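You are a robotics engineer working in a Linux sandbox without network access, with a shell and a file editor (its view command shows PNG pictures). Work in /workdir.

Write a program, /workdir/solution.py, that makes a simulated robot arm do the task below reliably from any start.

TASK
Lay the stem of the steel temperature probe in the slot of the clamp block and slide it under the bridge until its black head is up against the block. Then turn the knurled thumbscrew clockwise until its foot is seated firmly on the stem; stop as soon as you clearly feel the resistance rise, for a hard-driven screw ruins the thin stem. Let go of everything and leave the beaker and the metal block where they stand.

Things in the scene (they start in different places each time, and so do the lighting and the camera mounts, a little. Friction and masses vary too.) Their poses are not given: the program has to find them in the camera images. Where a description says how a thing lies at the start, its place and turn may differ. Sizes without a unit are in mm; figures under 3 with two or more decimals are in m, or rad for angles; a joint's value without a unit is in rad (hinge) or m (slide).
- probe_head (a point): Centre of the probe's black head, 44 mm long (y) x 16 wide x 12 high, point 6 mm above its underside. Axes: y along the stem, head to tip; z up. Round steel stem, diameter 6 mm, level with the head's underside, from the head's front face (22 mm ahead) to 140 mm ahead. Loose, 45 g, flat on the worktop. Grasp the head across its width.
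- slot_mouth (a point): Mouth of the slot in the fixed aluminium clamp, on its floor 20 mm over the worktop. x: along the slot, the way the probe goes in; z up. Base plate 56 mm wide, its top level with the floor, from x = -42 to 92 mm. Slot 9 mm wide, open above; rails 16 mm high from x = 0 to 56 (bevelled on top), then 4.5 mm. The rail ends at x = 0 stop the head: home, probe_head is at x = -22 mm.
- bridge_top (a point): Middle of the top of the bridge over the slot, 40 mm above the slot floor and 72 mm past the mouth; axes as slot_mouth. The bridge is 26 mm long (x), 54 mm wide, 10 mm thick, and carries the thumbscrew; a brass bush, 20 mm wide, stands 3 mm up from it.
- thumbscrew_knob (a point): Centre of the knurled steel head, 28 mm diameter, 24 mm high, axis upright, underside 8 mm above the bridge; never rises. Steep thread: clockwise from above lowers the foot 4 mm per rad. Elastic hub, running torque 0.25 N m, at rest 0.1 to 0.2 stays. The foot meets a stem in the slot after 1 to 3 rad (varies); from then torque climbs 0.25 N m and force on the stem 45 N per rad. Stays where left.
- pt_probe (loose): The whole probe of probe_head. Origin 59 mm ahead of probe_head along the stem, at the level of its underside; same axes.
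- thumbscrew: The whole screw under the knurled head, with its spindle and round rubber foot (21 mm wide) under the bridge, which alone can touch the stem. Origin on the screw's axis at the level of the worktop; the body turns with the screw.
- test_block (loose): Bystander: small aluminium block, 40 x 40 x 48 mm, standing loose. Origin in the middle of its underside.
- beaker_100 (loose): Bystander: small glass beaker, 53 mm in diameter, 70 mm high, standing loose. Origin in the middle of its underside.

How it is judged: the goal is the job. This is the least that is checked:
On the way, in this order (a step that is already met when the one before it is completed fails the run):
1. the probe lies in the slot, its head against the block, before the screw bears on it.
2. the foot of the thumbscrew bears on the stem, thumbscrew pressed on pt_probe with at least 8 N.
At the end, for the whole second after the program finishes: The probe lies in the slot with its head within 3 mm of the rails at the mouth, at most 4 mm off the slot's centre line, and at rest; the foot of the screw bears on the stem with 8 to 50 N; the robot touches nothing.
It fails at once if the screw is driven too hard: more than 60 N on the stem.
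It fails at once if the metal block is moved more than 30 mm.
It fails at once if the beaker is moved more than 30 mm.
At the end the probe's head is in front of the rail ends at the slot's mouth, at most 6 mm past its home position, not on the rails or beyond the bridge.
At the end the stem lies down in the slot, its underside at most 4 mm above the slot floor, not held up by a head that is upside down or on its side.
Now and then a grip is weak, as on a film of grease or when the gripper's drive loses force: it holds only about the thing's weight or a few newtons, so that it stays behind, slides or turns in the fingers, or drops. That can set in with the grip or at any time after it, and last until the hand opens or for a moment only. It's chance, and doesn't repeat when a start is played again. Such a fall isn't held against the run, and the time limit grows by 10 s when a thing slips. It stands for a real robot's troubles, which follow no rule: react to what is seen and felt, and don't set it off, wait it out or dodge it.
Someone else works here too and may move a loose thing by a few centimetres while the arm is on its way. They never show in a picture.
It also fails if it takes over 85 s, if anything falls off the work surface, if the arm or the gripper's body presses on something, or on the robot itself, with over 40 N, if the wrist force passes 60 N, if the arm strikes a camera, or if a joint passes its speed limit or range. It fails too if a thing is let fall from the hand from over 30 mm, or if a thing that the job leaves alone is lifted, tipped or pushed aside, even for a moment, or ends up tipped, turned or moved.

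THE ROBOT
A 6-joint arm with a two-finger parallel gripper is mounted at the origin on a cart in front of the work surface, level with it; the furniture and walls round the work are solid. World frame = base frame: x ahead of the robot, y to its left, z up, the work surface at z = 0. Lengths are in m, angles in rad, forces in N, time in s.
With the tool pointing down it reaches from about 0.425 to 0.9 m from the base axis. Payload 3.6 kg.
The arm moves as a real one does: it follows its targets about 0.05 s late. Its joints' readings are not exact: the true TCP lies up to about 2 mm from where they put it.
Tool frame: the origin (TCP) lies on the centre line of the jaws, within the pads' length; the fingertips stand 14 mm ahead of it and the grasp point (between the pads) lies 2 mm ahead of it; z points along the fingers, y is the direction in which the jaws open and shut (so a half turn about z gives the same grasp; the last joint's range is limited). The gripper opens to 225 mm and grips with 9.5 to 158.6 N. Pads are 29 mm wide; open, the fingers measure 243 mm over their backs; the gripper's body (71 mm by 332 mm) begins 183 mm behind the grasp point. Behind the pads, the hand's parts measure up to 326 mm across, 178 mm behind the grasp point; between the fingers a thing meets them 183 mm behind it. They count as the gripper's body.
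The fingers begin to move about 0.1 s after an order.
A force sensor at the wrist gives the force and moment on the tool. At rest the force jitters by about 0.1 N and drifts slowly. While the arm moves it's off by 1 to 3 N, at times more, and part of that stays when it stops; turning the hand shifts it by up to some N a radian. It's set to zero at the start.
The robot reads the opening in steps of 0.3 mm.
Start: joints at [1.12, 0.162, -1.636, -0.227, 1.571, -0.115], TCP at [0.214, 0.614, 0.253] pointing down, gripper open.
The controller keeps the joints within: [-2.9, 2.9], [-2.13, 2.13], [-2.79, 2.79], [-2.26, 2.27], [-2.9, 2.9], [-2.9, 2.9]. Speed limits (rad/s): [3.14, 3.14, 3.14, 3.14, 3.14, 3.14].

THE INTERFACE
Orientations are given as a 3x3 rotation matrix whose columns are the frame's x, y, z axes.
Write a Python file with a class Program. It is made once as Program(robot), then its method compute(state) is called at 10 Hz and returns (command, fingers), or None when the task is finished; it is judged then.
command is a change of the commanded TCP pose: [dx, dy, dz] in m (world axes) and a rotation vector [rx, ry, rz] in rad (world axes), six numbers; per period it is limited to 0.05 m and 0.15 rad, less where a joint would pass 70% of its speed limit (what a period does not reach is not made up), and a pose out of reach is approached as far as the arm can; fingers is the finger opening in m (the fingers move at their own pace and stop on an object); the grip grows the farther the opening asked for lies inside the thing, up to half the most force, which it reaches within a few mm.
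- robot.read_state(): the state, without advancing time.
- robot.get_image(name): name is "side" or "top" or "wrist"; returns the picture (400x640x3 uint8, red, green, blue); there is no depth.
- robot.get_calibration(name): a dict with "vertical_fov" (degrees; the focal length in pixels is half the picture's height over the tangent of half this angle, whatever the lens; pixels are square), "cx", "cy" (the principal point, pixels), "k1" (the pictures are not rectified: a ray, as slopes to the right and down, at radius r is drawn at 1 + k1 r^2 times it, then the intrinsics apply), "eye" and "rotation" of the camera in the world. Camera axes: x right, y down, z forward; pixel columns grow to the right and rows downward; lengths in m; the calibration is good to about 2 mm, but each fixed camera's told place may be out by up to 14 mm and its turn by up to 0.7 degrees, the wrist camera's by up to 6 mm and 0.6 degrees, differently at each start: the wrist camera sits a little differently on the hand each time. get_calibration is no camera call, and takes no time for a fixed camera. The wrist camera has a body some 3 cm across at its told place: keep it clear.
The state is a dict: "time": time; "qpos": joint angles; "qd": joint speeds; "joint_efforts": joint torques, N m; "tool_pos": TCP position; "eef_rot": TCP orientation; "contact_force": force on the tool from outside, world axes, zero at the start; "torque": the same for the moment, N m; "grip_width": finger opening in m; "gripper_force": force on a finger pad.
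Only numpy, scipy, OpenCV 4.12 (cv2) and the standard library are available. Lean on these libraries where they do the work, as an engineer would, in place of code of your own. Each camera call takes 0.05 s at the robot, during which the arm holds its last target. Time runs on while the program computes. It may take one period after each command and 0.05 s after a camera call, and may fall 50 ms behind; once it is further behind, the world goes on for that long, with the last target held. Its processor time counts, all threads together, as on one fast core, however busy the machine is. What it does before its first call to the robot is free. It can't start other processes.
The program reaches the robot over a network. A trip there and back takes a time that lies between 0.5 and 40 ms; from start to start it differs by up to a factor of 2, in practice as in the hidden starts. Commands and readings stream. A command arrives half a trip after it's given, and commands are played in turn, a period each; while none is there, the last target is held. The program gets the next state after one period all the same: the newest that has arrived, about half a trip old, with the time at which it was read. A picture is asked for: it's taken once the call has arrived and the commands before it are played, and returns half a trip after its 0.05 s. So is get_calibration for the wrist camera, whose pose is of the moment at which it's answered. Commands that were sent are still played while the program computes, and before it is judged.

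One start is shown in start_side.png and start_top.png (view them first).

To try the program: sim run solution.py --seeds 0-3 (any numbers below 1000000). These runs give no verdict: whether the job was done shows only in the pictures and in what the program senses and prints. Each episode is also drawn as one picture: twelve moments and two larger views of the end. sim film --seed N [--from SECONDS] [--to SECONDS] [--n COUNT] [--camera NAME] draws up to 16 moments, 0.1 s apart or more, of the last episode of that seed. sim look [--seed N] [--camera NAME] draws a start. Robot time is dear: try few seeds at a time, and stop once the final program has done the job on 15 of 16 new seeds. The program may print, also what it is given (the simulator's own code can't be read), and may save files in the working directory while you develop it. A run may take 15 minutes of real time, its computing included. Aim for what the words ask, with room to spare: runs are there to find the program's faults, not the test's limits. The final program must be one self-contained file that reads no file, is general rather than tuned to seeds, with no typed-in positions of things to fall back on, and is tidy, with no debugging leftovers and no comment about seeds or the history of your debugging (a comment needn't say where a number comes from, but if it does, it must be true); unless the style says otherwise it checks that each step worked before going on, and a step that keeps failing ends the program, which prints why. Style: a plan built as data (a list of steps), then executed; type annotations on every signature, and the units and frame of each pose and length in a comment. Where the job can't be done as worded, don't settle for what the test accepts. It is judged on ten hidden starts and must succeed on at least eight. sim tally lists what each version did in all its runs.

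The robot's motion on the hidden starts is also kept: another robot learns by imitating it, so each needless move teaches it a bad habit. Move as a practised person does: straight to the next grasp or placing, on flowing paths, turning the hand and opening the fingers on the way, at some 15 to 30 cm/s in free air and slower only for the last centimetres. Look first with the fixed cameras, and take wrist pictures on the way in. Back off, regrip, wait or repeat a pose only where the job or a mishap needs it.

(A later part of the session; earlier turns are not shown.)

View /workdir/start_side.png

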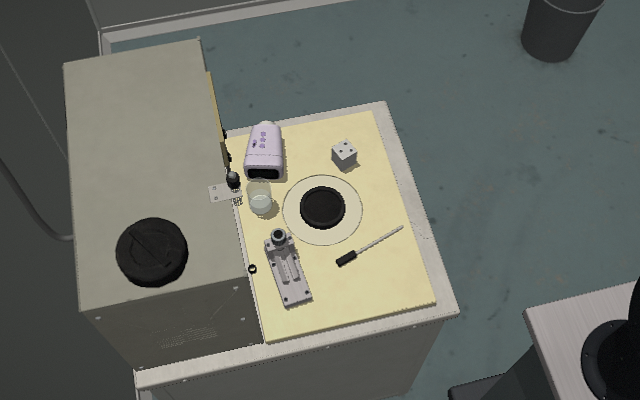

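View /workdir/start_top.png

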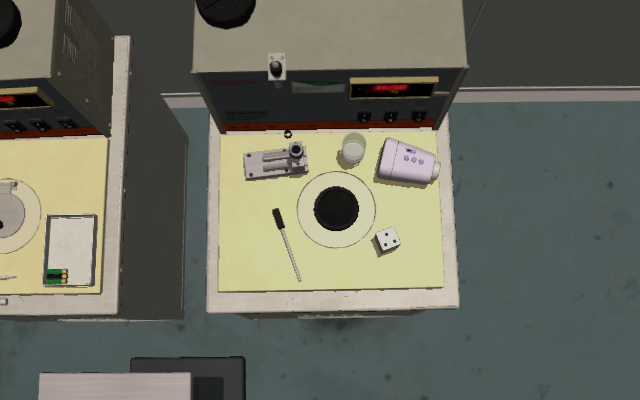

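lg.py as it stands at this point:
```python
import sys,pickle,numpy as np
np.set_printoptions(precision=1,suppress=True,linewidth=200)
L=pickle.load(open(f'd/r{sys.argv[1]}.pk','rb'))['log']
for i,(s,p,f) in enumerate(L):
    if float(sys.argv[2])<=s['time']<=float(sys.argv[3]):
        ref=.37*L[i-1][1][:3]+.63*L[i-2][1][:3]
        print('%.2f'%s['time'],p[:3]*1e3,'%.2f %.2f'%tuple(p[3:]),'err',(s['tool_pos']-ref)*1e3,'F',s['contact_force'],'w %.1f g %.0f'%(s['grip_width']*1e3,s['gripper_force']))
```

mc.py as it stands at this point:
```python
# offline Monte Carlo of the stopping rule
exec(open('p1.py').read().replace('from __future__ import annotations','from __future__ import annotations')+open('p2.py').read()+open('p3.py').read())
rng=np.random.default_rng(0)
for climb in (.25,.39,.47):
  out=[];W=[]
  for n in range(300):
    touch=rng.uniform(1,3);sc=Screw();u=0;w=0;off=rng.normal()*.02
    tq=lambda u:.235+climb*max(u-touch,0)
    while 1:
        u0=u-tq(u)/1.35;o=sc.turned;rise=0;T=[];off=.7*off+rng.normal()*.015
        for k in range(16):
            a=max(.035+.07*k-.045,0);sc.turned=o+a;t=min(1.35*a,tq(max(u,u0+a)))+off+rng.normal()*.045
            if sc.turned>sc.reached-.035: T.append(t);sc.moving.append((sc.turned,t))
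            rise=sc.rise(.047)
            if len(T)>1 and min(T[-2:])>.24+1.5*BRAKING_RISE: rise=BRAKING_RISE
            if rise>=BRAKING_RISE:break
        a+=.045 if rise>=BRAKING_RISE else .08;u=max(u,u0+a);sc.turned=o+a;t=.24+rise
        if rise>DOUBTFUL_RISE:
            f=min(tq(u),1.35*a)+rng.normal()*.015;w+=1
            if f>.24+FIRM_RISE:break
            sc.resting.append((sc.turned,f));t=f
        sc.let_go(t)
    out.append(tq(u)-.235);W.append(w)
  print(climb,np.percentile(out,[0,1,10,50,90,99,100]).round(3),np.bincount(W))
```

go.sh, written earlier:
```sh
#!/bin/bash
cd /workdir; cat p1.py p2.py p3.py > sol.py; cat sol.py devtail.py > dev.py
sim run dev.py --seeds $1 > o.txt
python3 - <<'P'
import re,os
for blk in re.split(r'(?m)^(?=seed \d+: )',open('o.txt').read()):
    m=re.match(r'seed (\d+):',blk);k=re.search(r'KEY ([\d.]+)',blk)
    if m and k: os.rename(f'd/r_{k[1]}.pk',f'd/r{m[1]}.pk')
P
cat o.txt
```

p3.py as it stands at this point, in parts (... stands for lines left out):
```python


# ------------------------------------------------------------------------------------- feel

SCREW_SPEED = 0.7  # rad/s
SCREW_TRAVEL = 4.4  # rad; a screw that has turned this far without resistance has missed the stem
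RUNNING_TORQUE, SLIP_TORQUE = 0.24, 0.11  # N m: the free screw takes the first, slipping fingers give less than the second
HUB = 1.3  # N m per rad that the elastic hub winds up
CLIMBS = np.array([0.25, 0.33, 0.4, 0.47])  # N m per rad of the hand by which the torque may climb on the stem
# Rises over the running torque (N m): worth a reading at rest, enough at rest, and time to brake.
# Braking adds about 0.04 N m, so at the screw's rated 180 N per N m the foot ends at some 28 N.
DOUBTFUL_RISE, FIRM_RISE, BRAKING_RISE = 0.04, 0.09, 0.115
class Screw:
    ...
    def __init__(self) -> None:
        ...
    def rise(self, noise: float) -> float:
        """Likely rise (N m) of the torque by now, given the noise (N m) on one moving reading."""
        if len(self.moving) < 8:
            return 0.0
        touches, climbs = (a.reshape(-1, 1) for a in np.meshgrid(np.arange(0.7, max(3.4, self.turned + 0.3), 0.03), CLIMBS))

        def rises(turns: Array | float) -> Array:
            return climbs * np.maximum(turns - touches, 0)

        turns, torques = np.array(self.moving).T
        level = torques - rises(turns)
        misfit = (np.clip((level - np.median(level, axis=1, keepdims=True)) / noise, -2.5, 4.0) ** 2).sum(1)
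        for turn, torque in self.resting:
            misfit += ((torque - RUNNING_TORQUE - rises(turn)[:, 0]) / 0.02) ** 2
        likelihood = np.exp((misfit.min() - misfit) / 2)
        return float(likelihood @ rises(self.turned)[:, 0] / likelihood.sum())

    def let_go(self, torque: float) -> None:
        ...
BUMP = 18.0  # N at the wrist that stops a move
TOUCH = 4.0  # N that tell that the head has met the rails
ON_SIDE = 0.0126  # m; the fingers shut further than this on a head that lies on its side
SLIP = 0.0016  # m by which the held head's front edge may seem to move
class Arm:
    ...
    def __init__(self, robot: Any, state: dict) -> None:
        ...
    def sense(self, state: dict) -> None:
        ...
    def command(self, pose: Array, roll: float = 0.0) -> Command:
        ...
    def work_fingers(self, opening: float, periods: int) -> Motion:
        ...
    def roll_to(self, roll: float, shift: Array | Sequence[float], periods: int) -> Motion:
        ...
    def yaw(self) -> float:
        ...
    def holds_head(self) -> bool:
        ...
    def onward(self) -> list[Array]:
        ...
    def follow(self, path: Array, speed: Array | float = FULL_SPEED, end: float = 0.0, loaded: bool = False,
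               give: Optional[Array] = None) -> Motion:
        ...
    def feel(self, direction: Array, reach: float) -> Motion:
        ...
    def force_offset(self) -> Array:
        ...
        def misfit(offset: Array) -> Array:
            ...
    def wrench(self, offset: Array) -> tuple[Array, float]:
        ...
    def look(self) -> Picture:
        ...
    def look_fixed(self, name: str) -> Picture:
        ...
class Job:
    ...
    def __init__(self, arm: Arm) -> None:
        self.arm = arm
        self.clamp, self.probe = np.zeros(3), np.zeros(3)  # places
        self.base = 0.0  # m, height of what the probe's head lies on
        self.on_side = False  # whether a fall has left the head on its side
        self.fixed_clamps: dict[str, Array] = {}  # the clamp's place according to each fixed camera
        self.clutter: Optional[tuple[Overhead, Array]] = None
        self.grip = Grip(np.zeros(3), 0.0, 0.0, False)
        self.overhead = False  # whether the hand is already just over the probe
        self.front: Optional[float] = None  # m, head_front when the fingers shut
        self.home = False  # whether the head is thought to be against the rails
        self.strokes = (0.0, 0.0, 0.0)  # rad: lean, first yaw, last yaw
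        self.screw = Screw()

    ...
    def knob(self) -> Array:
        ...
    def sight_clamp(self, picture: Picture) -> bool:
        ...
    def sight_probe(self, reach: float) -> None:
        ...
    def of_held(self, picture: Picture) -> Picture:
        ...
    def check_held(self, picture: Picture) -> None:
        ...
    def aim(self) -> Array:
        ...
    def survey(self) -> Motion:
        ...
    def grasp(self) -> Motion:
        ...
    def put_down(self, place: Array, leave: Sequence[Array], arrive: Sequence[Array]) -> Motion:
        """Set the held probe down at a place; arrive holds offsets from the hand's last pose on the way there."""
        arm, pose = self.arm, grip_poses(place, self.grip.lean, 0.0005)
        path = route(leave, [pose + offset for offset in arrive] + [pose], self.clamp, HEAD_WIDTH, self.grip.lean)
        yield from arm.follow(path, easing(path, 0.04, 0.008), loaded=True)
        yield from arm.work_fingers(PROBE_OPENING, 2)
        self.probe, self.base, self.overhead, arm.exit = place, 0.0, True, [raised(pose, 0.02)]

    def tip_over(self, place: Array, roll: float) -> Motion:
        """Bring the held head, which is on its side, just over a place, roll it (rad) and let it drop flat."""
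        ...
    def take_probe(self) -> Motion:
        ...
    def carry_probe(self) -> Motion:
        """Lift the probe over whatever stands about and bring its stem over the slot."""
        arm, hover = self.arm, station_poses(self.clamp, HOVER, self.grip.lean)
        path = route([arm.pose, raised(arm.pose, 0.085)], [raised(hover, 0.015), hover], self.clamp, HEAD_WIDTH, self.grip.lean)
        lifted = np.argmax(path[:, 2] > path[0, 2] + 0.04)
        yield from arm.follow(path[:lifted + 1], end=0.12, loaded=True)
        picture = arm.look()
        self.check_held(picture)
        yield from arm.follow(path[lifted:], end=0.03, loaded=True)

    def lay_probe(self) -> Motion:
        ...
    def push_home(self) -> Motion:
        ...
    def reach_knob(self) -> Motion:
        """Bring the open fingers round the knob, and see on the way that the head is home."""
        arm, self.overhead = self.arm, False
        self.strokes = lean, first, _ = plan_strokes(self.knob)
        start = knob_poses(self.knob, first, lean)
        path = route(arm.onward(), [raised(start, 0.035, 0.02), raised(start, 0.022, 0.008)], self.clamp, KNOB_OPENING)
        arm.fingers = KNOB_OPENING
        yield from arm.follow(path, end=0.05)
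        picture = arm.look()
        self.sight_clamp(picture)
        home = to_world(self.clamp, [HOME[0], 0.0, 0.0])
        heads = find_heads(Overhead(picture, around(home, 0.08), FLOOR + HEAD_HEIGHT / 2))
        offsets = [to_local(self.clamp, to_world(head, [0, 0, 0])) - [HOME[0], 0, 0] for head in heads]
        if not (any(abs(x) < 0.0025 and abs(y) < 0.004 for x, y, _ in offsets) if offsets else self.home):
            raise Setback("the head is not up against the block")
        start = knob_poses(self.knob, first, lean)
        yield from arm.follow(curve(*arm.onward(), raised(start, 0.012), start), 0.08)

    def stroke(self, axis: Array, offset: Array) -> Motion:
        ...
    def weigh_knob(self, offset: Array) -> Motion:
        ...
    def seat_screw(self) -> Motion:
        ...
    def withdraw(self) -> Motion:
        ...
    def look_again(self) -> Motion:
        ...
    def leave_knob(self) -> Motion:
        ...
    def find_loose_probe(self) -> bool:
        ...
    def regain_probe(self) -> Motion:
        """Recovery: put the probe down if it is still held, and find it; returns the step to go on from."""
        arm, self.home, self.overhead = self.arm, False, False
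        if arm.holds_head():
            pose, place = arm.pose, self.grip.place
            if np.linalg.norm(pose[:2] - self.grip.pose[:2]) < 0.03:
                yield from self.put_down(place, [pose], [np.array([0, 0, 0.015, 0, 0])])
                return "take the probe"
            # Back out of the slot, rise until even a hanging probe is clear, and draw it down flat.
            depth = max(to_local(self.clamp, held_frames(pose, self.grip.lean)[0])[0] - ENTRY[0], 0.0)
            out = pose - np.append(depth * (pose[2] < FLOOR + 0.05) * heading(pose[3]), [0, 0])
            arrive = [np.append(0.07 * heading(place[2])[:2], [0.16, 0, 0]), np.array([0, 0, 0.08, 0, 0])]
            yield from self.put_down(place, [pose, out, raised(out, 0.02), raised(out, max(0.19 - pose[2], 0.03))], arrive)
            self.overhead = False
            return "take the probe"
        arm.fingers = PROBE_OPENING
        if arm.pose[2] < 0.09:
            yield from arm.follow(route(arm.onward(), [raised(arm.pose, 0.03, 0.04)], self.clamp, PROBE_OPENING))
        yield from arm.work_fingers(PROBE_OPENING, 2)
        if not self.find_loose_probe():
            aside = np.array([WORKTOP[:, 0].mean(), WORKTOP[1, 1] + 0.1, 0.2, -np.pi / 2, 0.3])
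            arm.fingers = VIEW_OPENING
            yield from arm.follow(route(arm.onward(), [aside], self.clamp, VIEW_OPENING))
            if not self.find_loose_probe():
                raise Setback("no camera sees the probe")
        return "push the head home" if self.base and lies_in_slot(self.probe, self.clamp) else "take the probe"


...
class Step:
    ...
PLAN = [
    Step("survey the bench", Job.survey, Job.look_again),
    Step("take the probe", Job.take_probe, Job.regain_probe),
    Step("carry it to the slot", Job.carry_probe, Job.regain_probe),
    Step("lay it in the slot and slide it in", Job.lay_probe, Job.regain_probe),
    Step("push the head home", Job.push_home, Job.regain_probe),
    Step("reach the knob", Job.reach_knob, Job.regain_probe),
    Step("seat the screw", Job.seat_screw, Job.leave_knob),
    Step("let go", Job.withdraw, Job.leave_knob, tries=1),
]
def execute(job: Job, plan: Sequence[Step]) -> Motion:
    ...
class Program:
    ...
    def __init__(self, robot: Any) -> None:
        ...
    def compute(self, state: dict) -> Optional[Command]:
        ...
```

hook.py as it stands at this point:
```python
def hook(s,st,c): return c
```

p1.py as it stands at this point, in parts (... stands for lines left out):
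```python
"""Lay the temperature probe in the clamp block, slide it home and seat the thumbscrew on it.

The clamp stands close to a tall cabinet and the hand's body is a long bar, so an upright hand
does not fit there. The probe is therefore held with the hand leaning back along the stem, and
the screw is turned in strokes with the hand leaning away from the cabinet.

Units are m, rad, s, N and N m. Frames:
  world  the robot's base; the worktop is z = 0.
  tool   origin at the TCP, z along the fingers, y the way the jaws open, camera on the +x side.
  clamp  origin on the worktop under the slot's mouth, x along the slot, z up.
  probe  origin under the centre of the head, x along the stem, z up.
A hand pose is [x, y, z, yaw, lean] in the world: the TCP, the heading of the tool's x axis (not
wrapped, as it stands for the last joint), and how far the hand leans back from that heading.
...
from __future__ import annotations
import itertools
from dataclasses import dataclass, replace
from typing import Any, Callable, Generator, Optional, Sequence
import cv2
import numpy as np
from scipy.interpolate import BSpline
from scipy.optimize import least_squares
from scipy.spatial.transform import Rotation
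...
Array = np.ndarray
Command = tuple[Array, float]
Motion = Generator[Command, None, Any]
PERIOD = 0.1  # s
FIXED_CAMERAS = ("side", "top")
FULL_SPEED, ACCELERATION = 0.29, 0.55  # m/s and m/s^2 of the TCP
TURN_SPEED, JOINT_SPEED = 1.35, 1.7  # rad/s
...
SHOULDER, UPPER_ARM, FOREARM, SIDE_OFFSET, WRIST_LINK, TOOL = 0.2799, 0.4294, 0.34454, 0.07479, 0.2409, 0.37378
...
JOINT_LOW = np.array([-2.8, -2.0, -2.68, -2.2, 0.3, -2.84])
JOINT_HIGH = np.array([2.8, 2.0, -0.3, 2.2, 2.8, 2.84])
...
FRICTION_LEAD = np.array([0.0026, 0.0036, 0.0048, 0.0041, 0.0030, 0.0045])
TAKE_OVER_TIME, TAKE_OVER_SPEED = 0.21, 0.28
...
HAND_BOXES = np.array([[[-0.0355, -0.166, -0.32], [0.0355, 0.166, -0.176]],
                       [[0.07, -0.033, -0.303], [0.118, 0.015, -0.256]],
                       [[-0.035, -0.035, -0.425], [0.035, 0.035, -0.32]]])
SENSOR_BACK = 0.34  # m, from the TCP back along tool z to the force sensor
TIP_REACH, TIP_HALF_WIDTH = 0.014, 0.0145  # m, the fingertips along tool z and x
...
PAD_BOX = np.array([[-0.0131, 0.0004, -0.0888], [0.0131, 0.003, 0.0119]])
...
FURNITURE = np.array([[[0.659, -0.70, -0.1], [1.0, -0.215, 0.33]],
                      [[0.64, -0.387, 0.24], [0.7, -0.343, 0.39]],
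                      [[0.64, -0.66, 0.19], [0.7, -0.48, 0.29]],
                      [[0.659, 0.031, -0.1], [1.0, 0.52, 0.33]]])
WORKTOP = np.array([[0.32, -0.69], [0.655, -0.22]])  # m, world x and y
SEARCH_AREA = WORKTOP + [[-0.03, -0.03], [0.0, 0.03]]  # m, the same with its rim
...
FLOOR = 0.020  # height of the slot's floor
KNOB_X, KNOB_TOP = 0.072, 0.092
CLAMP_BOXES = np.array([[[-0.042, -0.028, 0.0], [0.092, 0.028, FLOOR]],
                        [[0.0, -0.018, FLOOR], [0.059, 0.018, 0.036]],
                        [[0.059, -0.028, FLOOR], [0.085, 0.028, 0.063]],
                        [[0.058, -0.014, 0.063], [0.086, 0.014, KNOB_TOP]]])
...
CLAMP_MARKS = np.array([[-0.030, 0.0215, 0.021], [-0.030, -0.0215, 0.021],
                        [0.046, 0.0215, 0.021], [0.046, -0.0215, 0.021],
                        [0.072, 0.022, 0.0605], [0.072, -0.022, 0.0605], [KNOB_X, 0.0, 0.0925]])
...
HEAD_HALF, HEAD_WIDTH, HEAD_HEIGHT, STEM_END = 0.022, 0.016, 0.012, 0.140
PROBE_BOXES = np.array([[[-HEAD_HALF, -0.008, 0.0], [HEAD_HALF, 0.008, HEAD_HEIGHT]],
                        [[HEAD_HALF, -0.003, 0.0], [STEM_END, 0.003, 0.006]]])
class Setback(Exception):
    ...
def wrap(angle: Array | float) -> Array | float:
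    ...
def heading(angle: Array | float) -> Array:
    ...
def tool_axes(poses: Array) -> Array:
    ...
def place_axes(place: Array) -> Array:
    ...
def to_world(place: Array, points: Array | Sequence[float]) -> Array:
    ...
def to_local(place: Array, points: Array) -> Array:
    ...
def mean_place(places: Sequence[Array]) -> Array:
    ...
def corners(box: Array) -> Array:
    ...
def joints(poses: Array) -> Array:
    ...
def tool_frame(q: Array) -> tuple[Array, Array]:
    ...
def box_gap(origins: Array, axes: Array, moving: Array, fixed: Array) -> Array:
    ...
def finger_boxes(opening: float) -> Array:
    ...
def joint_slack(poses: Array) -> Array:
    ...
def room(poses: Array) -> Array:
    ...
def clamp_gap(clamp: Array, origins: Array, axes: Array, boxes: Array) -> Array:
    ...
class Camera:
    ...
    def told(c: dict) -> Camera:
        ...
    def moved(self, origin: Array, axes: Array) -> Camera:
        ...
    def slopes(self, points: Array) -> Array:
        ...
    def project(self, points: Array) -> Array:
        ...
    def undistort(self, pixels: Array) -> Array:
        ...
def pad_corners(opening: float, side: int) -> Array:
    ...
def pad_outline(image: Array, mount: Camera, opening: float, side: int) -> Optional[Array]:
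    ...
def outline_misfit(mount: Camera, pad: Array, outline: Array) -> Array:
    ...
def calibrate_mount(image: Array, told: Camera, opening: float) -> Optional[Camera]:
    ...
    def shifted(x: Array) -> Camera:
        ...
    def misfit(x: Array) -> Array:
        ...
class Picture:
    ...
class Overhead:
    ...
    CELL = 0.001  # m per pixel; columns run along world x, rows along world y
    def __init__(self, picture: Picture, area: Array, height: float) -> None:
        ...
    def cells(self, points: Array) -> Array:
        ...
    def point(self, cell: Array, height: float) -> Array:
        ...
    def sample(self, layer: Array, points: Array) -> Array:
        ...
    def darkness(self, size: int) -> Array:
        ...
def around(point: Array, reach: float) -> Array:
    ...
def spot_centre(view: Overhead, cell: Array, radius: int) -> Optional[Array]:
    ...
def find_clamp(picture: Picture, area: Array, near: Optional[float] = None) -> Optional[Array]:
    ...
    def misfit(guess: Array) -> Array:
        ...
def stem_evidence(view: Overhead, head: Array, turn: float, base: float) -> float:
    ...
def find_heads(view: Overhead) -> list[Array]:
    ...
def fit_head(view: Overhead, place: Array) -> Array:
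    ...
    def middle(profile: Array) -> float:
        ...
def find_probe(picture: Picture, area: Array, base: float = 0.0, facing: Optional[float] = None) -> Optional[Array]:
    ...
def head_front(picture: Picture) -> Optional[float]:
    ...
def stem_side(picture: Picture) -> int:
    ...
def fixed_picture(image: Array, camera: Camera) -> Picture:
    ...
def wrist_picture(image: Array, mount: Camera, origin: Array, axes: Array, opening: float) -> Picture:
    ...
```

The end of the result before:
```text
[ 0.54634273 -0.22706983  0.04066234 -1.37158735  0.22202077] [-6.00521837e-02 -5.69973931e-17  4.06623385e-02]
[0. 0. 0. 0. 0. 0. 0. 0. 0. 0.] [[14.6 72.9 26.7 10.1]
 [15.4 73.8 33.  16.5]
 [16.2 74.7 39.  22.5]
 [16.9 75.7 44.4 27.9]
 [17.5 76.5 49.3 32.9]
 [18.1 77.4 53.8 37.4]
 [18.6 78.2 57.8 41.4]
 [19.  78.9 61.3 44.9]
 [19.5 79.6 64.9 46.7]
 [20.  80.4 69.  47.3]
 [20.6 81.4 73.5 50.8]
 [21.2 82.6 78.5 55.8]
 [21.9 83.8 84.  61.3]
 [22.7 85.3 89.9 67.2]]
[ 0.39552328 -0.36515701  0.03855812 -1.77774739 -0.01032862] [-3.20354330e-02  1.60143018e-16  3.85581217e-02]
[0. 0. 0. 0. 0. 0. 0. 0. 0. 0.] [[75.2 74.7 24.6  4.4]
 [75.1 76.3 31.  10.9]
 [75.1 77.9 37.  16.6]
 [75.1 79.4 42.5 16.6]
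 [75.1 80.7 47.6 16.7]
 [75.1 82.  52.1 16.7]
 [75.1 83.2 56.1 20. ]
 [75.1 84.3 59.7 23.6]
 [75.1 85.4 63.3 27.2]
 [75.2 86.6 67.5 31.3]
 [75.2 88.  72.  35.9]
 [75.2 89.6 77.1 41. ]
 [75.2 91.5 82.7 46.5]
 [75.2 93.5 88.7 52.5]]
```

```bash
cd /workdir; python3 - <<'E'
s=open('p3.py').read()
a=s.index("            # Back out of the slot");b=s.index("            self.overhead = False\n            return \"take the probe\"")
s=s[:a]+'''            depth = to_local(self.clamp, held_frames(pose, self.grip.lean)[0])[0] - ENTRY[0]
            if pose[2] < FLOOR + 0.06 and np.linalg.norm(pose[:2] - self.clamp[:2]) < 0.12:
                out = pose - np.append(max(depth, 0.0) * heading(pose[3]), [0, 0])
                yield from arm.follow(curve(pose, out, out, raised(out, 0.05)), 0.1, end=0.05)
            # Rise until even a hanging probe is clear, and draw it down flat.
            leave = [arm.pose, raised(arm.pose, max(0.19 - arm.pose[2], 0.03))]
            arrive = [np.append(0.07 * heading(place[2])[:2], [0.16, 0, 0]), np.array([0, 0, 0.08, 0, 0])]
            yield from self.put_down(place, leave, arrive)
'''+s[b:]
open('p3.py','w').write(s)
E
(cat inj.py; cat <<'E'
INJ=[('lay',14,16,.022)] 
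_rk=Job.reach_knob;N=[0]
def rk(s):
    N[0]+=1
    yield from _rk(s)
    if N[0]==1: raise Setback('FAKE')
PLAN[5]=replace(PLAN[5],action=rk)
E
) > hook.py; ./go.sh 11,1 | grep -v 'plan_grip\|KEY\|None'; echo 'def hook(s,st,c): return c' > hook.py
```

```text
seed 11: ran (32.31 s, 0.16 s of it while the program computed)
  peaks (forces smoothed over 0.04 s; joint_speed as a share of its limit): {'wrist_N': 56.3, 'joint_speed': 0.44}
  printed:
    4.5 find_clamp [ 0.3887 -0.396  -1.7776]
    4.5 find_probe [ 0.4244 -0.3042 -0.4123]
    5.3 find_clamp [ 0.389  -0.3961 -1.7814]
    5.3 find_probe [ 0.4243 -0.3041 -0.4195]
    6.4 head_front 0.97
    7.0 head_front 0.97
    8.7 head_front 0.97
    8.7 find_clamp [ 0.389  -0.3965 -1.7778]
    10.1 INJECT lay 0.022
    10.6 s, lay it in the slot and slide it in: the probe has left the fingers
    16.2 find_clamp [ 0.3888 -0.396  -1.7786]
    16.2 find_probe [ 0.4155 -0.2995 -0.4205]
    17.0 find_clamp [ 0.3889 -0.3963 -1.7814]
    17.0 find_probe [ 0.4153 -0.2996 -0.425 ]
    18.1 head_front 0.97
    18.7 head_front 0.97
    20.4 head_front 1.22
    20.4 find_clamp [ 0.3888 -0.3964 -1.7775]
    22.7 feel True 2.1
    22.9 plan_strokes [ 0.   1.8 -2. ]
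    26.2 find_clamp [ 0.3888 -0.3972 -1.7764]
    26.2 find_heads [array([-21.8378,  -1.2204,   0.    ])]
    26.9 s, reach the knob: FAKE
    27.1 find_heads [array([-21.6379,  -0.6668,   0.    ])]
    27.1 find_probe [ 0.3926 -0.3759 -1.7803]
    28.0 s, push the head home: the hand ran into something
    28.2 find_heads [array([-21.5359,  -0.6419,   0.    ])]
    28.2 find_probe [ 0.3926 -0.376  -1.7794]
    29.1 s, push the head home: the hand ran into something
    29.3 find_heads [array([-21.5235,  -0.6604,   0.    ])]
    29.3 find_probe [ 0.3926 -0.376  -1.7827]
    29.9 s, push the head home: the hand ran into something
    30.1 find_heads [array([-21.4872,  -0.702 ,   0.    ])]
    30.1 find_probe [ 0.3925 -0.376  -1.7857]
    30.8 s, push the head home: the hand ran into something
    Stopped: could not push the head home.
seed 1: ran (18.69 s, 0.18 s of it while the program computed)
  peaks (forces smoothed over 0.04 s; joint_speed as a share of its limit): {'wrist_N': 23.64, 'joint_speed': 0.38}
  printed:
    4.4 find_probe [ 0.4764 -0.3365 -2.9232]
    5.2 find_probe [ 0.4772 -0.337  -2.942 ]
    6.4 head_front 0.65
    7.0 head_front 0.65
    9.0 head_front 0.65
    9.0 find_clamp [ 0.5582 -0.2859 -1.3717]
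    10.4 INJECT lay 0.022
    10.9 s, lay it in the slot and slide it in: the probe has left the fingers
    15.3 s, lay it in the slot and slide it in: the hand ran into something
    16.3 s, lay it in the slot and slide it in: the hand ran into something
    17.2 s, lay it in the slot and slide it in: the hand ran into something
    Stopped: could not lay it in the slot and slide it in.
seed 1 drawn, picture: /workdir/pics/film_89_1.png
seed 11 drawn, picture: /workdir/pics/film_89_11.png
2 run
```

```bash
cd /workdir; python3 lg.py 1 10.2 15.6 | cut -c1-130 | awk 'NR<12||NR>36'
```

```text
10.28 [ 545.5 -222.6   42.4] -1.37 0.21 err [-0.9  1.3 -0.8] F [-1.   0.8  0.1] w 14.4 g 79
10.38 [ 545.8 -224.5   41.8] -1.37 0.21 err [-0.8  1.1 -0.6] F [-0.9  2.  -0.5] w 14.4 g 79
10.47 [ 546.1 -225.8   41.4] -1.37 0.22 err [-0.5  0.4 -0.1] F [-0.8  0.6 -0.3] w 14.4 g 79
10.57 [ 546.3 -226.6   41.2] -1.37 0.22 err [-0.2  1.   0. ] F [-1.4  1.3  0. ] w 19.6 g 0
10.68 [ 546.3 -226.9   41.1] -1.37 0.22 err [-0.2  1.1  0.1] F [-1.4  1.1  0.1] w 21.7 g 0
10.78 [ 546.3 -226.9   41.1] -1.37 0.22 err [-0.3  0.9  0. ] F [-1.4  1.8  0.2] w 15.5 g 0
10.88 [ 545.9 -224.6   41.1] -1.37 0.22 err [-0.4  0.7  0.1] F [-1.2  1.5  0.9] w 14.1 g 79
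10.97 [ 544.4 -217.6   41.1] -1.37 0.22 err [-0.2 -0.   0.1] F [-0.9 -1.  -1.4] w 14.1 g 79
11.07 [ 542.6 -208.5   41.1] -1.37 0.22 err [0.7 0.2 0.9] F [-1.3  0.5  1.3] w 14.1 g 79
11.18 [ 540.9 -199.8   41.1] -1.37 0.22 err [-0.1 -0.  -0. ] F [-1.7  0.2  0.1] w 14.1 g 79
11.28 [ 540.  -195.4   41.4] -1.37 0.22 err [-0.   0.3  0.1] F [-1.1  1.9 -0.3] w 14.1 g 79
13.88 [ 450.5 -342.4  134.3] -2.94 0.23 err [ 1.  -0.7  2.7] F [-0.7 -1.2  1.6] w 13.8 g 79
13.97 [ 464.3 -339.6  110.8] -2.94 0.23 err [ 1.4 -0.4  2.7] F [-0.4  1.   1.1] w 13.8 g 79
14.07 [ 473.4 -337.8   84.8] -2.94 0.23 err [ 2.5 -1.4  3.7] F [ 2.5 -0.4  4.2] w 13.8 g 79
14.18 [ 477.8 -336.9   62.4] -2.94 0.23 err [ 1.5 -0.4  2.3] F [1.7 2.3 1.4] w 13.8 g 79
14.28 [ 479.7 -336.5   44.9] -2.94 0.23 err [ 1.3 -0.1  1.9] F [ 0.7  1.5 -0. ] w 13.8 g 79
14.38 [ 480.4 -336.4   32.7] -2.94 0.23 err [ 1.  -0.1  1.7] F [-0.2  1.8 -0.4] w 13.8 g 79
14.47 [ 480.6 -336.3   25.7] -2.94 0.23 err [ 0.9 -0.2  1.8] F [-0.7  3.  -1.8] w 13.8 g 79
14.57 [ 480.7 -336.3   23.3] -2.94 0.23 err [ 0.9 -0.3  2.2] F [-0.6  2.5 -1.3] w 13.8 g 79
14.68 [ 480.7 -336.3   21.4] -2.94 0.23 err [ 1.1 -0.6  2.4] F [0.8 1.8 1. ] w 13.8 g 79
14.78 [ 480.7 -336.3   19.4] -2.94 0.23 err [ 1.1 -0.6  2.1] F [1.2 1.7 2.9] w 13.8 g 79
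14.88 [ 480.7 -336.3   21.4] -2.94 0.23 err [ 1.1 -0.7  2. ] F [-6.3  5.4 28.7] w 13.8 g 79
14.97 [ 480.7 -336.3   23.3] -2.94 0.23 err [ 1.8 -1.2  2.6] F [-1.2 -0.4 14. ] w 13.8 g 79
15.07 [ 480.6 -336.3   25.7] -2.94 0.23 err [ 0.9 -0.5  1.3] F [0.7 1.5 3.3] w 13.8 g 79
15.18 [ 480.6 -336.3   25.7] -2.94 0.23 err [-0.6  0.7 -1.1] F [0.8 1.4 2.1] w 13.8 g 79
15.28 [ 480.6 -336.3   27.9] -2.94 0.23 err [-1.2  1.1 -1.5] F [-0.7  2.   2. ] w 13.8 g 79
15.38 [ 480.7 -336.3   32.7] -2.94 0.23 err [-1.   0.9 -0.9] F [0.  1.1 0.2] w 13.8 g 79
15.47 [ 480.7 -336.3   29.1] -2.94 0.23 err [-0.7  0.7 -0.4] F [-0.1  1.2 -0.8] w 13.8 g 79
15.57 [ 480.7 -336.3   25.2] -2.94 0.23 err [-0.4  0.5  0.2] F [0.6 2.  3.4] w 13.8 g 79
```

```bash
cd /workdir; python3 - <<'E'
def sub(s,a,b):
    assert s.count(a)==1,a
    return s.replace(a,b)
s=open('p3.py').read()
s=sub(s,'''        yield from arm.follow(path, easing(path, 0.04, 0.008), loaded=True)
''','''        try:
            yield from arm.follow(path, easing(path, 0.04, 0.008), loaded=True)
        except Setback:  # a probe that has slid in the fingers touches down early
            if np.linalg.norm(arm.pose[:3] - pose[:3]) > 0.02:
                raise
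''')
s=sub(s,'''arm.exit = place, 0.0, True, [raised(pose, 0.02)]''','''arm.exit = place, 0.0, True, [raised(pose, 0.02)]''')
s=sub(s,"if arm.pose[2] < 0.09:","if arm.pose[2] < KNOB_TOP + 0.03:")
s=sub(s,"        arm.fingers = PROBE_OPENING\n        if arm.pose[2]","        arm.fingers = max(arm.fingers, PROBE_OPENING)\n        if arm.pose[2]")
s=sub(s,"        yield from arm.work_fingers(PROBE_OPENING, 2)\n        if not self.find","        yield from arm.work_fingers(arm.fingers, 2)\n        if not self.find")
open('p3.py','w').write(s)
E
(cat inj.py; cat <<'E'
INJ=[('lay',14,16,.022)] 
_rk=Job.reach_knob;N=[0]
def rk(s):
    N[0]+=1
    yield from _rk(s)
    if N[0]==1: raise Setback('FAKE')
PLAN[5]=replace(PLAN[5],action=rk)
E
) > hook.py; ./go.sh 1 | grep -v 'plan_grip\|KEY\|None'; echo 'def hook(s,st,c): return c' > hook.py
```

```text
seed 1: ran (46.48 s, 0.24 s of it while the program computed)
  peaks (forces smoothed over 0.04 s; joint_speed as a share of its limit): {'wrist_N': 12.08, 'joint_speed': 0.54}
  printed:
    4.4 find_probe [ 0.4764 -0.3365 -2.9238]
    5.2 find_probe [ 0.4772 -0.337  -2.9416]
    6.4 head_front 0.65
    7.0 head_front 0.65
    8.9 head_front 0.65
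    8.9 find_clamp [ 0.5583 -0.286  -1.3721]
    10.3 INJECT lay 0.022
    10.8 s, lay it in the slot and slide it in: the probe has left the fingers
    16.3 find_probe [ 0.4804 -0.3369 -2.9432]
    17.0 find_probe [ 0.4803 -0.3369 -2.9639]
    18.1 head_front 0.25
    18.8 head_front 0.5
    20.8 head_front 0.5
    20.8 find_clamp [ 0.5582 -0.286  -1.3722]
    24.9 feel True 3.5
    24.9 plan_strokes [ 0.35  0.52 -0.68]
    27.2 find_clamp [ 0.5588 -0.2869 -1.373 ]
    27.2 find_heads [array([-22.5727,  -0.9849,   0.    ])]
    27.9 s, reach the knob: FAKE
    28.9 find_heads [array([-22.5959,  -1.1407,   0.    ])]
    28.9 find_probe [ 0.5532 -0.265  -1.3841]
    32.2 feel True 2.8
    32.2 plan_strokes [ 0.35  0.52 -0.64]
    34.5 find_clamp [ 0.5588 -0.2869 -1.3741]
    34.5 find_heads [array([-22.6591,  -0.6568,   0.    ])]
    37.5 let_go 0.94 0.241
    41.2 let_go 1.87 0.269
    seated: the torque has risen by 0.20 N m
    Done: the probe is home and the screw is seated on its stem.
seed 1 drawn, picture: /workdir/pics/film_90_1.png
1 run
```

```bash
cd /workdir; cat p1.py p2.py p3.py > solution.py; python3 - <<'E'
import ast,re
src=open('solution.py').read();t=ast.parse(src)
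for n in ast.walk(t):
    if isinstance(n,ast.FunctionDef):
        if n.returns is None or any(a.annotation is None and a.arg!='self' for a in n.args.args+([n.args.vararg] if n.args.vararg else [])): print('annot',n.name)
names={n.name for n in ast.walk(t) if isinstance(n,(ast.FunctionDef,ast.ClassDef))}|{x.id for n in t.body if isinstance(n,ast.Assign) for tg in n.targets for x in ast.walk(tg) if isinstance(x,ast.Name)}|{a.asname or a.name for n in t.body if isinstance(n,(ast.Import,ast.ImportFrom)) for a in n.names}
print('unused',[n for n in names if len(re.findall(r'\b'+n+r'\b',src))<2])
for i,l in enumerate(src.split('\n'),1):
    if len(l)>120: print(i,len(l),l)
print(len(src.split('\n')),re.findall(r'(?i)seed|debug|probe_rest',src))
E
sed -n '/^class Job/,$p' solution.py | sed -n '/def put_down/,/def carry_probe/p;/def stroke/,/^PLAN/p'
```

```text
unused ['annotations', 'Program', 'compute']
160 124     upper, fore, along, across = (outward * np.sin(a) + up * np.cos(a) for a in (q[1], q[1] - q[2], link, link + np.pi / 2))
429 125     patch = np.sqrt(view.sample(view.grey, to_world(place, np.stack([along, across, np.full_like(along, view.height)], -1))))
476 121     """Whether the stem leaves a held head that is on its side on the left (1) or right (-1); frame as for head_front."""
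477 122     points = np.stack(np.meshgrid(np.arange(0.028, 0.07, 0.001), np.arange(-0.008, 0.0081, 0.0005), [0.008]), -1)[:, :, 0]
640 124     points = (sweep * [1, 1, 0])[:, :, None] + heading(sweep[..., 2])[:, :, None] * np.linspace(-0.03, STEM_END, 6)[:, None]
646 123         rooms = [grip_room(now, clamp), grip_room(then, clamp), clamp_gap(clamp, then[:, :3], tool_axes(then), HAND_BOXES),
768 123 RUNNING_TORQUE, SLIP_TORQUE = 0.24, 0.11  # N m: the free screw takes the first, slipping fingers give less than the second
789 124         touches, climbs = (a.reshape(-1, 1) for a in np.meshgrid(np.arange(0.7, max(3.4, self.turned + 0.3), 0.03), CLIMBS))
1089 128         path = route([arm.pose, raised(arm.pose, 0.085)], [raised(hover, 0.015), hover], self.clamp, HEAD_WIDTH, self.grip.lean)
1341 []
    def put_down(self, place: Array, leave: Sequence[Array], arrive: Sequence[Array]) -> Motion:
        """Set the held probe down at a place; arrive holds offsets from the hand's last pose on the way there."""
        arm, pose = self.arm, grip_poses(place, self.grip.lean, 0.0005)
        path = route(leave, [pose + offset for offset in arrive] + [pose], self.clamp, HEAD_WIDTH, self.grip.lean)
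        try:
            yield from arm.follow(path, easing(path, 0.04, 0.008), loaded=True)
        except Setback:  # a probe that has slid in the fingers touches down early
            if np.linalg.norm(arm.pose[:3] - pose[:3]) > 0.02:
                raise
        yield from arm.work_fingers(PROBE_OPENING, 2)
        self.probe, self.base, self.overhead, arm.exit = place, 0.0, True, [raised(pose, 0.02)]

    def tip_over(self, place: Array, roll: float) -> Motion:
        """Bring the held head, which is on its side, just over a place, roll it (rad) and let it drop flat."""
        arm, pose = self.arm, grip_poses(place, self.grip.lean, TIPPING_HEIGHT)
        path = route([arm.pose], [raised(pose, 0.016), pose], self.clamp, HEAD_WIDTH, self.grip.lean)
        yield from arm.follow(path, loaded=True)
        yield from arm.roll_to(roll, np.zeros(3), 10)
        yield from arm.work_fingers(0.022, 2)
        yield from arm.roll_to(roll, -0.02 * tool_axes(np.append(pose, roll))[:, 2], 5)
        yield from arm.roll_to(0.0, [0.0, 0.0, 0.015], 10)
        self.probe = np.append(to_world(place, [0.0, np.sign(roll) * HEAD_HEIGHT, 0.0])[:2], place[2])
        self.base, self.on_side, self.overhead = 0.0, False, True

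    def take_probe(self) -> Motion:
        """Take the probe with the lean that laying it needs, first moving it if it lies badly for that."""
        arm = self.arm
        for _ in range(5):
            yield from self.grasp()
            if self.grip.fit_to_lay and not self.on_side:
                self.front = head_front(self.of_held(arm.look()))
                return
            pose, roll = arm.pose, 0.0
            leave = [pose, raised(pose, 0.025)]
            if not lies_free(self.probe, self.clamp):
                drawn = pose - np.append(0.05 * heading(pose[3]), [0, 0])
                leave = [pose, raised(pose, 0.005), raised(drawn, 0.02), raised(drawn, 0.08)]
            if self.on_side:
                print("the head lies on its side; tipping it over")
                yield from arm.follow(curve(*leave), loaded=True)
                leave, roll = [arm.pose], -TIPPING_ROLL * stem_side(self.of_held(arm.look()))
            place = plan_turning(self.grip.place, self.grip.lean, roll, self.clamp, *self.clutter)
            if self.on_side and abs(self.grip.lean) < TIPPING_LEAN:
                yield from self.tip_over(place, roll)
            else:
                yield from self.put_down(place, leave, [np.array([0, 0, 0.025, 0, 0])])
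        raise Setback("no grip on the probe leaves room to lay it")

    def carry_probe(self) -> Motion:
    def stroke(self, axis: Array, offset: Array) -> Motion:
        """Turn the held knob for one stroke; returns the torque's likely rise (N m).

        The axis (m, world) is moved to where it is felt; offset is the Arm's force_offset.
        """
        arm, screw, (lean, _, last) = self.arm, self.screw, self.strokes
        noise, full, origin = 0.02 + 0.08 * np.sin(lean), SCREW_SPEED * PERIOD, screw.turned + arm.pose[3]
        step, rise, torques = full / 2, 0.0, []
        while arm.pose[3] - 1.5 * full > last - 0.02 and rise < BRAKING_RISE:
            axis += 2e-5 * arm.wrench(offset)[0]
            yield arm.command(knob_poses(axis, arm.pose[3] - step, lean))
            step, screw.turned = full, origin - arm.yaw()
            force, torque = arm.wrench(offset)
            if np.linalg.norm(force) > 2 * BUMP:
                break
            if screw.turned > screw.reached - full / 2:
                torques.append(torque)
                screw.moving.append((screw.turned, torque))
            if len(torques) > 2 and np.mean(torques[-3:]) < SLIP_TORQUE:
                print("the fingers slip on the knob; gripping it again")
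                origin -= screw.turned - screw.moving[-3][0] + 2 * full
                del screw.moving[-3:]
                break
            rise = screw.rise(noise)
            if len(torques) > 1 and min(torques[-2:]) > RUNNING_TORQUE + 1.5 * BRAKING_RISE:
                rise = BRAKING_RISE
        if rise < BRAKING_RISE:
            yield arm.command(knob_poses(axis, arm.pose[3] - full / 2, lean))
        screw.turned = origin - arm.pose[3]
        return rise

    def weigh_knob(self, offset: Array) -> Motion:
        """Come to rest and let go of the knob; returns the torque (N m) that went with it."""
        torques = []
        for opening in 3 * [KNOB_GRIP] + 4 * [KNOB_OPENING]:
            yield from self.arm.work_fingers(opening, 1)
            torques.append(self.arm.wrench(offset)[1])
        return float(np.median(torques[1:4]) - np.mean(torques[-2:]))

    def seat_screw(self) -> Motion:
        """Turn the knob clockwise, stroke by stroke, until the resistance has clearly risen."""
        arm, screw, axis, (lean, first, last) = self.arm, self.screw, self.knob, self.strokes
        for _ in range(int(SCREW_TRAVEL / (first - last - 0.25)) + 3):
            yield from arm.work_fingers(KNOB_GRIP, 4)
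            if not 0.024 < arm.state["grip_width"] < 0.031:
                raise Setback("the fingers did not shut on the knob")
            offset = arm.force_offset()
            torque = RUNNING_TORQUE + (yield from self.stroke(axis, offset))
            if torque > RUNNING_TORQUE + DOUBTFUL_RISE:
                felt = yield from self.weigh_knob(offset)
                if felt > RUNNING_TORQUE + FIRM_RISE:
                    print(f"seated: the torque has risen by {felt - RUNNING_TORQUE:.2f} N m")
                    return
                if felt > 0.75 * RUNNING_TORQUE:  # less than that is a grip that gave way
                    screw.resting.append((screw.turned, felt))
                    torque = felt
            else:
                yield from arm.work_fingers(KNOB_OPENING, 2)
            screw.let_go(torque)
            if screw.reached > SCREW_TRAVEL:
                break
            yield from arm.follow(knob_poses(axis, np.linspace(arm.pose[3], first, 60), lean))
        raise Setback("the resistance of the screw does not rise")

    def withdraw(self) -> Motion:
        """Lift the open hand clear of the knob."""
        yield from self.arm.follow(curve(self.arm.pose, raised(self.arm.pose, 0.02, 0.025)))

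    def look_again(self) -> Motion:
        """Recovery: wait a period before the survey is repeated; returns the step to go on from."""
        yield from self.arm.work_fingers(self.arm.state["grip_width"], 1)
        return "survey the bench"

    def leave_knob(self) -> Motion:
        """Recovery: let go of the knob and rise; returns the step to go on from."""
        yield from self.arm.work_fingers(KNOB_OPENING, 2)
        self.arm.exit = [raised(self.arm.pose, 0.02, 0.025)]
        if self.screw.reached > SCREW_TRAVEL:
            raise Setback("the screw has turned past its whole travel")
        return "reach the knob"

    def find_loose_probe(self) -> bool:
        """Look for the probe with every camera; returns whether it was found."""
        for name in ("wrist", *reversed(self.fixed_clamps)):
            picture = self.arm.look() if name == "wrist" else self.arm.look_fixed(name)
            if name != "wrist":  # the clamp, seen from close by since, tells this camera's error
                error = np.append((self.clamp - self.fixed_clamps[name])[:2], 0.0)
                picture = replace(picture, camera=picture.camera.moved(error, np.eye(3)))
            for base in (FLOOR, 0.0):
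                area = around(self.knob, 0.2) if base else SEARCH_AREA
                probe = find_probe(picture, area, base)
                if probe is None:
                    continue
                head = to_local(self.clamp, to_world(probe, [0, 0, 0]))
                on_plate = np.all(np.abs(head[:2] - CLAMP_BOXES[0].mean(0)[:2]) < [0.09, 0.03])
                if on_plate or not base:
                    self.probe, self.base = probe, base
                    return True
        return False

    def regain_probe(self) -> Motion:
        """Recovery: put the probe down if it is still held, and find it; returns the step to go on from."""
        arm, self.home, self.overhead = self.arm, False, False
        if arm.holds_head():
            pose, place = arm.pose, self.grip.place
            if np.linalg.norm(pose[:2] - self.grip.pose[:2]) < 0.03:
                yield from self.put_down(place, [pose], [np.array([0, 0, 0.015, 0, 0])])
                return "take the probe"
            depth = to_local(self.clamp, held_frames(pose, self.grip.lean)[0])[0] - ENTRY[0]
            if pose[2] < FLOOR + 0.06 and np.linalg.norm(pose[:2] - self.clamp[:2]) < 0.12:
                out = pose - np.append(max(depth, 0.0) * heading(pose[3]), [0, 0])
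                yield from arm.follow(curve(pose, out, out, raised(out, 0.05)), 0.1, end=0.05)
            # Rise until even a hanging probe is clear, and draw it down flat.
            leave = [arm.pose, raised(arm.pose, max(0.19 - arm.pose[2], 0.03))]
            arrive = [np.append(0.07 * heading(place[2])[:2], [0.16, 0, 0]), np.array([0, 0, 0.08, 0, 0])]
            yield from self.put_down(place, leave, arrive)
            self.overhead = False
            return "take the probe"
        arm.fingers = max(arm.fingers, PROBE_OPENING)
        if arm.pose[2] < KNOB_TOP + 0.03:
            yield from arm.follow(route(arm.onward(), [raised(arm.pose, 0.03, 0.04)], self.clamp, PROBE_OPENING))
        yield from arm.work_fingers(arm.fingers, 2)
        if not self.find_loose_probe():
            aside = np.array([WORKTOP[:, 0].mean(), WORKTOP[1, 1] + 0.1, 0.2, -np.pi / 2, 0.3])
            arm.fingers = VIEW_OPENING
            yield from arm.follow(route(arm.onward(), [aside], self.clamp, VIEW_OPENING))
            if not self.find_loose_probe():
                raise Setback("no camera sees the probe")
        return "push the head home" if self.base and lies_in_slot(self.probe, self.clamp) else "take the probe"


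@dataclass(frozen=True)
class Step:
    """One step of the plan, and what to do when it does not work."""
    name: str
    action: Callable[[Job], Motion]
    recovery: Callable[[Job], Motion]  # returns the name of the step to go on from
    tries: int = 4


PLAN = [
```

```bash
cd /workdir; python3 - <<'E'
def sub(f,a,b):
    s=open(f).read();assert s.count(a)==1,a
    open(f,'w').write(s.replace(a,b))
sub('p1.py',"""(outward * np.sin(a) + up * np.cos(a) for a in (q[1], q[1] - q[2], link, link + np.pi / 2))""","""(outward * np.sin(a) + up * np.cos(a)
                                  for a in (q[1], q[1] - q[2], link, link + np.pi / 2))""")
sub('p1.py',"""    patch = np.sqrt(view.sample(view.grey, to_world(place, np.stack([along, across, np.full_like(along, view.height)], -1))))""","""    points = to_world(place, np.stack([along, across, np.full_like(along, view.height)], -1))
    patch = np.sqrt(view.sample(view.grey, points))""")
sub('p1.py','''Whether the stem leaves a held head that is on its side on the left (1) or right (-1); frame as for head_front."""
    points = np.stack(np.meshgrid(np.arange(0.028, 0.07, 0.001), np.arange(-0.008, 0.0081, 0.0005), [0.008]), -1)[:, :, 0]''','''Where the stem leaves a head held on its side, left (1) or right (-1); the picture's frame is the probe's."""
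    along, across = np.arange(0.028, 0.07, 0.001), np.arange(-0.008, 0.0081, 0.0005)
    points = np.stack(np.meshgrid(along, across, [HEAD_WIDTH / 2]), -1)[:, :, 0]''')
sub('p2.py',"""    points = (sweep * [1, 1, 0])[:, :, None] + heading(sweep[..., 2])[:, :, None] * np.linspace(-0.03, STEM_END, 6)[:, None]""","""    along = np.linspace(-0.03, STEM_END, 6)[:, None]
    points = (sweep * [1, 1, 0])[:, :, None] + heading(sweep[..., 2])[:, :, None] * along""")
sub('p2.py',"""grip_room(then, clamp), clamp_gap(clamp, then[:, :3], tool_axes(then), HAND_BOXES),
""","""grip_room(then, clamp),
                 clamp_gap(clamp, then[:, :3], tool_axes(then), HAND_BOXES),
""")
sub('p3.py',"""RUNNING_TORQUE, SLIP_TORQUE = 0.24, 0.11  # N m: the free screw takes the first, slipping fingers give less than the second""","""RUNNING_TORQUE = 0.24  # N m that the screw takes while its foot is free
SLIP_TORQUE = 0.11  # N m; less than this means that the fingers slip""")
sub('p3.py',"""        touches, climbs = (a.reshape(-1, 1) for a in np.meshgrid(np.arange(0.7, max(3.4, self.turned + 0.3), 0.03), CLIMBS))
""","""        # Each row is one guess: the turn (rad) at which the foot meets the stem, and the climb from there.
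        guesses = np.meshgrid(np.arange(0.7, max(3.4, self.turned + 0.3), 0.03), CLIMBS)
        touches, climbs = (a.reshape(-1, 1) for a in guesses)
""")
sub('p3.py',"""        level = torques - rises(turns)
        misfit = (np.clip((level - np.median(level, axis=1, keepdims=True)) / noise, -2.5, 4.0) ** 2).sum(1)""","""        running = torques - rises(turns)
        level = np.clip(np.median(running, axis=1, keepdims=True), RUNNING_TORQUE - 0.03, RUNNING_TORQUE + 0.08)
        misfit = (np.clip((running - level) / noise, -2.5, 4.0) ** 2).sum(1)""")
sub('p3.py',"SCREW_TRAVEL = 4.4  # rad; a screw that has turned this far without resistance has missed the stem","SCREW_TRAVEL = 5.5  # rad, slips included; a screw that turns this far without resistance has missed the stem")
sub('p3.py',"""        path = route([arm.pose, raised(arm.pose, 0.085)], [raised(hover, 0.015), hover], self.clamp, HEAD_WIDTH, self.grip.lean)""","""        leave, arrive = [arm.pose, raised(arm.pose, 0.085)], [raised(hover, 0.015), hover]
        path = route(leave, arrive, self.clamp, HEAD_WIDTH, self.grip.lean)""")
sub('p3.py',"""        picture = arm.look()
        self.check_held(picture)
        yield from arm.follow(path[lifted:]""","""        self.check_held(arm.look())
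        yield from arm.follow(path[lifted:]""")
sub('p3.py',"""        arm, screw, (lean, _, last) = self.arm, self.screw, self.strokes
        noise, full, origin = 0.02 + 0.08 * np.sin(lean), SCREW_SPEED * PERIOD, screw.turned + arm.pose[3]
""","""        arm, screw, (lean, _, last) = self.arm, self.screw, self.strokes
        noise = 0.02 + 0.08 * np.sin(lean)  # N m
        full, origin = SCREW_SPEED * PERIOD, screw.turned + arm.pose[3]  # rad: a period's turn, the yaw of no turn
""")
sub('p1.py',"Units are m, rad, s, N and N m. Frames:","Units are m, rad, s, N and N m, and lengths and points are in the world unless said. Frames:")
E
cat p1.py p2.py p3.py > solution.py; awk 'length>120' solution.py; python3 mc.py; sim run solution.py --seeds 100-103
```

```text
0.25 [0.083 0.092 0.104 0.129 0.163 0.193 0.208] [  0 235  58   6   1]
0.39 [0.091 0.102 0.124 0.156 0.192 0.216 0.222] [  0 274  26]
0.47 [0.082 0.101 0.135 0.173 0.208 0.249 0.254] [  0 276  23   1]
seed 100: ran (36.82 s, 0.27 s of it while the program computed)
  peaks (forces smoothed over 0.04 s; joint_speed as a share of its limit): {'wrist_N': 8.79, 'joint_speed': 0.53}
  printed:
    13.4 s, lay it in the slot and slide it in: at this lean the hand has no room at the slot
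    seated: the torque has risen by 0.11 N m
    Done: the probe is home and the screw is seated on its stem.
seed 101: ran (31.31 s, 0.25 s of it while the program computed)
  peaks (forces smoothed over 0.04 s; joint_speed as a share of its limit): {'wrist_N': 12.7, 'joint_speed': 0.53}
  printed:
    seated: the torque has risen by 0.15 N m
    Done: the probe is home and the screw is seated on its stem.
seed 102: ran (22.3 s, 0.2 s of it while the program computed)
  peaks (forces smoothed over 0.04 s; joint_speed as a share of its limit): {'wrist_N': 8.03, 'joint_speed': 0.54}; upsets: ['pt_probe was moved 26 mm at 3.9 s']
  printed:
    seated: the torque has risen by 0.14 N m
    Done: the probe is home and the screw is seated on its stem.
seed 103: ran (33.06 s, 0.18 s of it while the program computed)
  peaks (forces smoothed over 0.04 s; joint_speed as a share of its limit): {'wrist_N': 8.28, 'joint_speed': 0.53}; upsets: ['pt_probe was moved 18 mm at 3.5 s']
  printed:
    seated: the torque has risen by 0.13 N m
    Done: the probe is home and the screw is seated on its stem.
seed 100 drawn, picture: /workdir/pics/film_94_100.png
seed 101 drawn, picture: /workdir/pics/film_94_101.png
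seed 102 drawn, picture: /workdir/pics/film_94_102.png
seed 103 drawn, picture: /workdir/pics/film_94_103.png
4 run
```

View /workdir/pics/film_94_100.png

```bash
cd /workdir; ./go.sh 100
```

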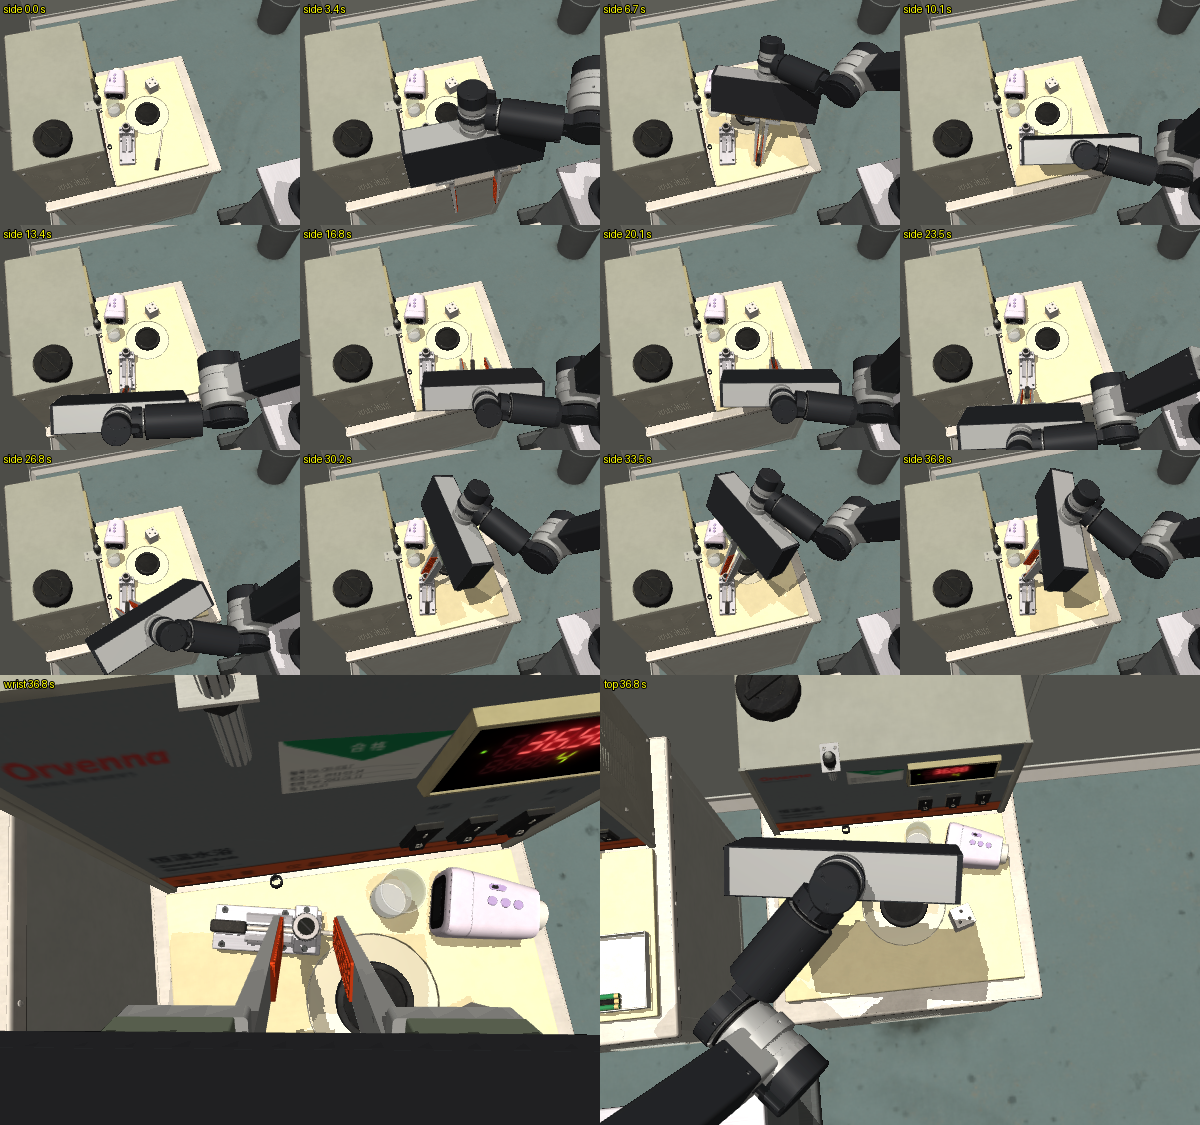

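```text
seed 100: ran (40.44 s, 0.33 s of it while the program computed)
  peaks (forces smoothed over 0.04 s; joint_speed as a share of its limit): {'wrist_N': 9.36, 'joint_speed': 0.53}
  printed:
    0.0 plan_grip -23 False
    4.3 find_clamp None
    4.3 find_probe [ 0.4973 -0.2541 -1.9607]
    4.3 plan_grip -29 False
    5.1 find_clamp None
    5.1 find_probe [ 0.4975 -0.2531 -1.9746]
    5.1 plan_grip -29 False
    6.3 plan_turning [ 0.42 -0.33 -1.8 ]
    7.8 plan_grip 6 False
    9.4 find_clamp None
    9.4 find_probe [ 0.4194 -0.3316 -1.7589]
    9.4 plan_grip 41 True
    11.2 head_front -0.25
    11.9 head_front -0.25
    13.3 head_front -0.25
    13.3 find_clamp [ 0.5935 -0.3191 -1.7718]
    13.3 s, lay it in the slot and slide it in: at this lean the hand has no room at the slot
    16.3 plan_grip 39 True
    17.5 find_clamp None
    17.5 find_probe [ 0.4186 -0.3316 -1.774 ]
    17.5 plan_grip 39 True
    18.2 find_clamp None
    18.2 find_probe [ 0.4187 -0.3316 -1.8007]
    18.2 plan_grip 39 True
    19.5 head_front -1.0
    20.1 head_front -3.75
    20.1 s, carry it to the slot: the probe has moved in the fingers
    21.0 plan_grip 39 True
    21.7 find_clamp None
    21.7 find_probe [ 0.4191 -0.3309 -1.8001]
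    21.7 plan_grip 39 True
    22.9 head_front -0.5
    23.5 head_front -0.5
    25.0 head_front -0.5
    25.0 find_clamp [ 0.5947 -0.3198 -1.7753]
    29.0 feel True 3.5
    29.0 plan_strokes [ 0.4   0.52 -0.64]
    31.7 find_clamp [ 0.5941 -0.3204 -1.7704]
    31.7 find_heads [array([-22.5245,   0.9935,   0.    ])]
    34.7 let_go 0.94 0.241
    seated: the torque has risen by 0.14 N m
    Done: the probe is home and the screw is seated on its stem.
    KEY 0.195439
seed 100 drawn, picture: /workdir/pics/film_95_100.png
1 run
```

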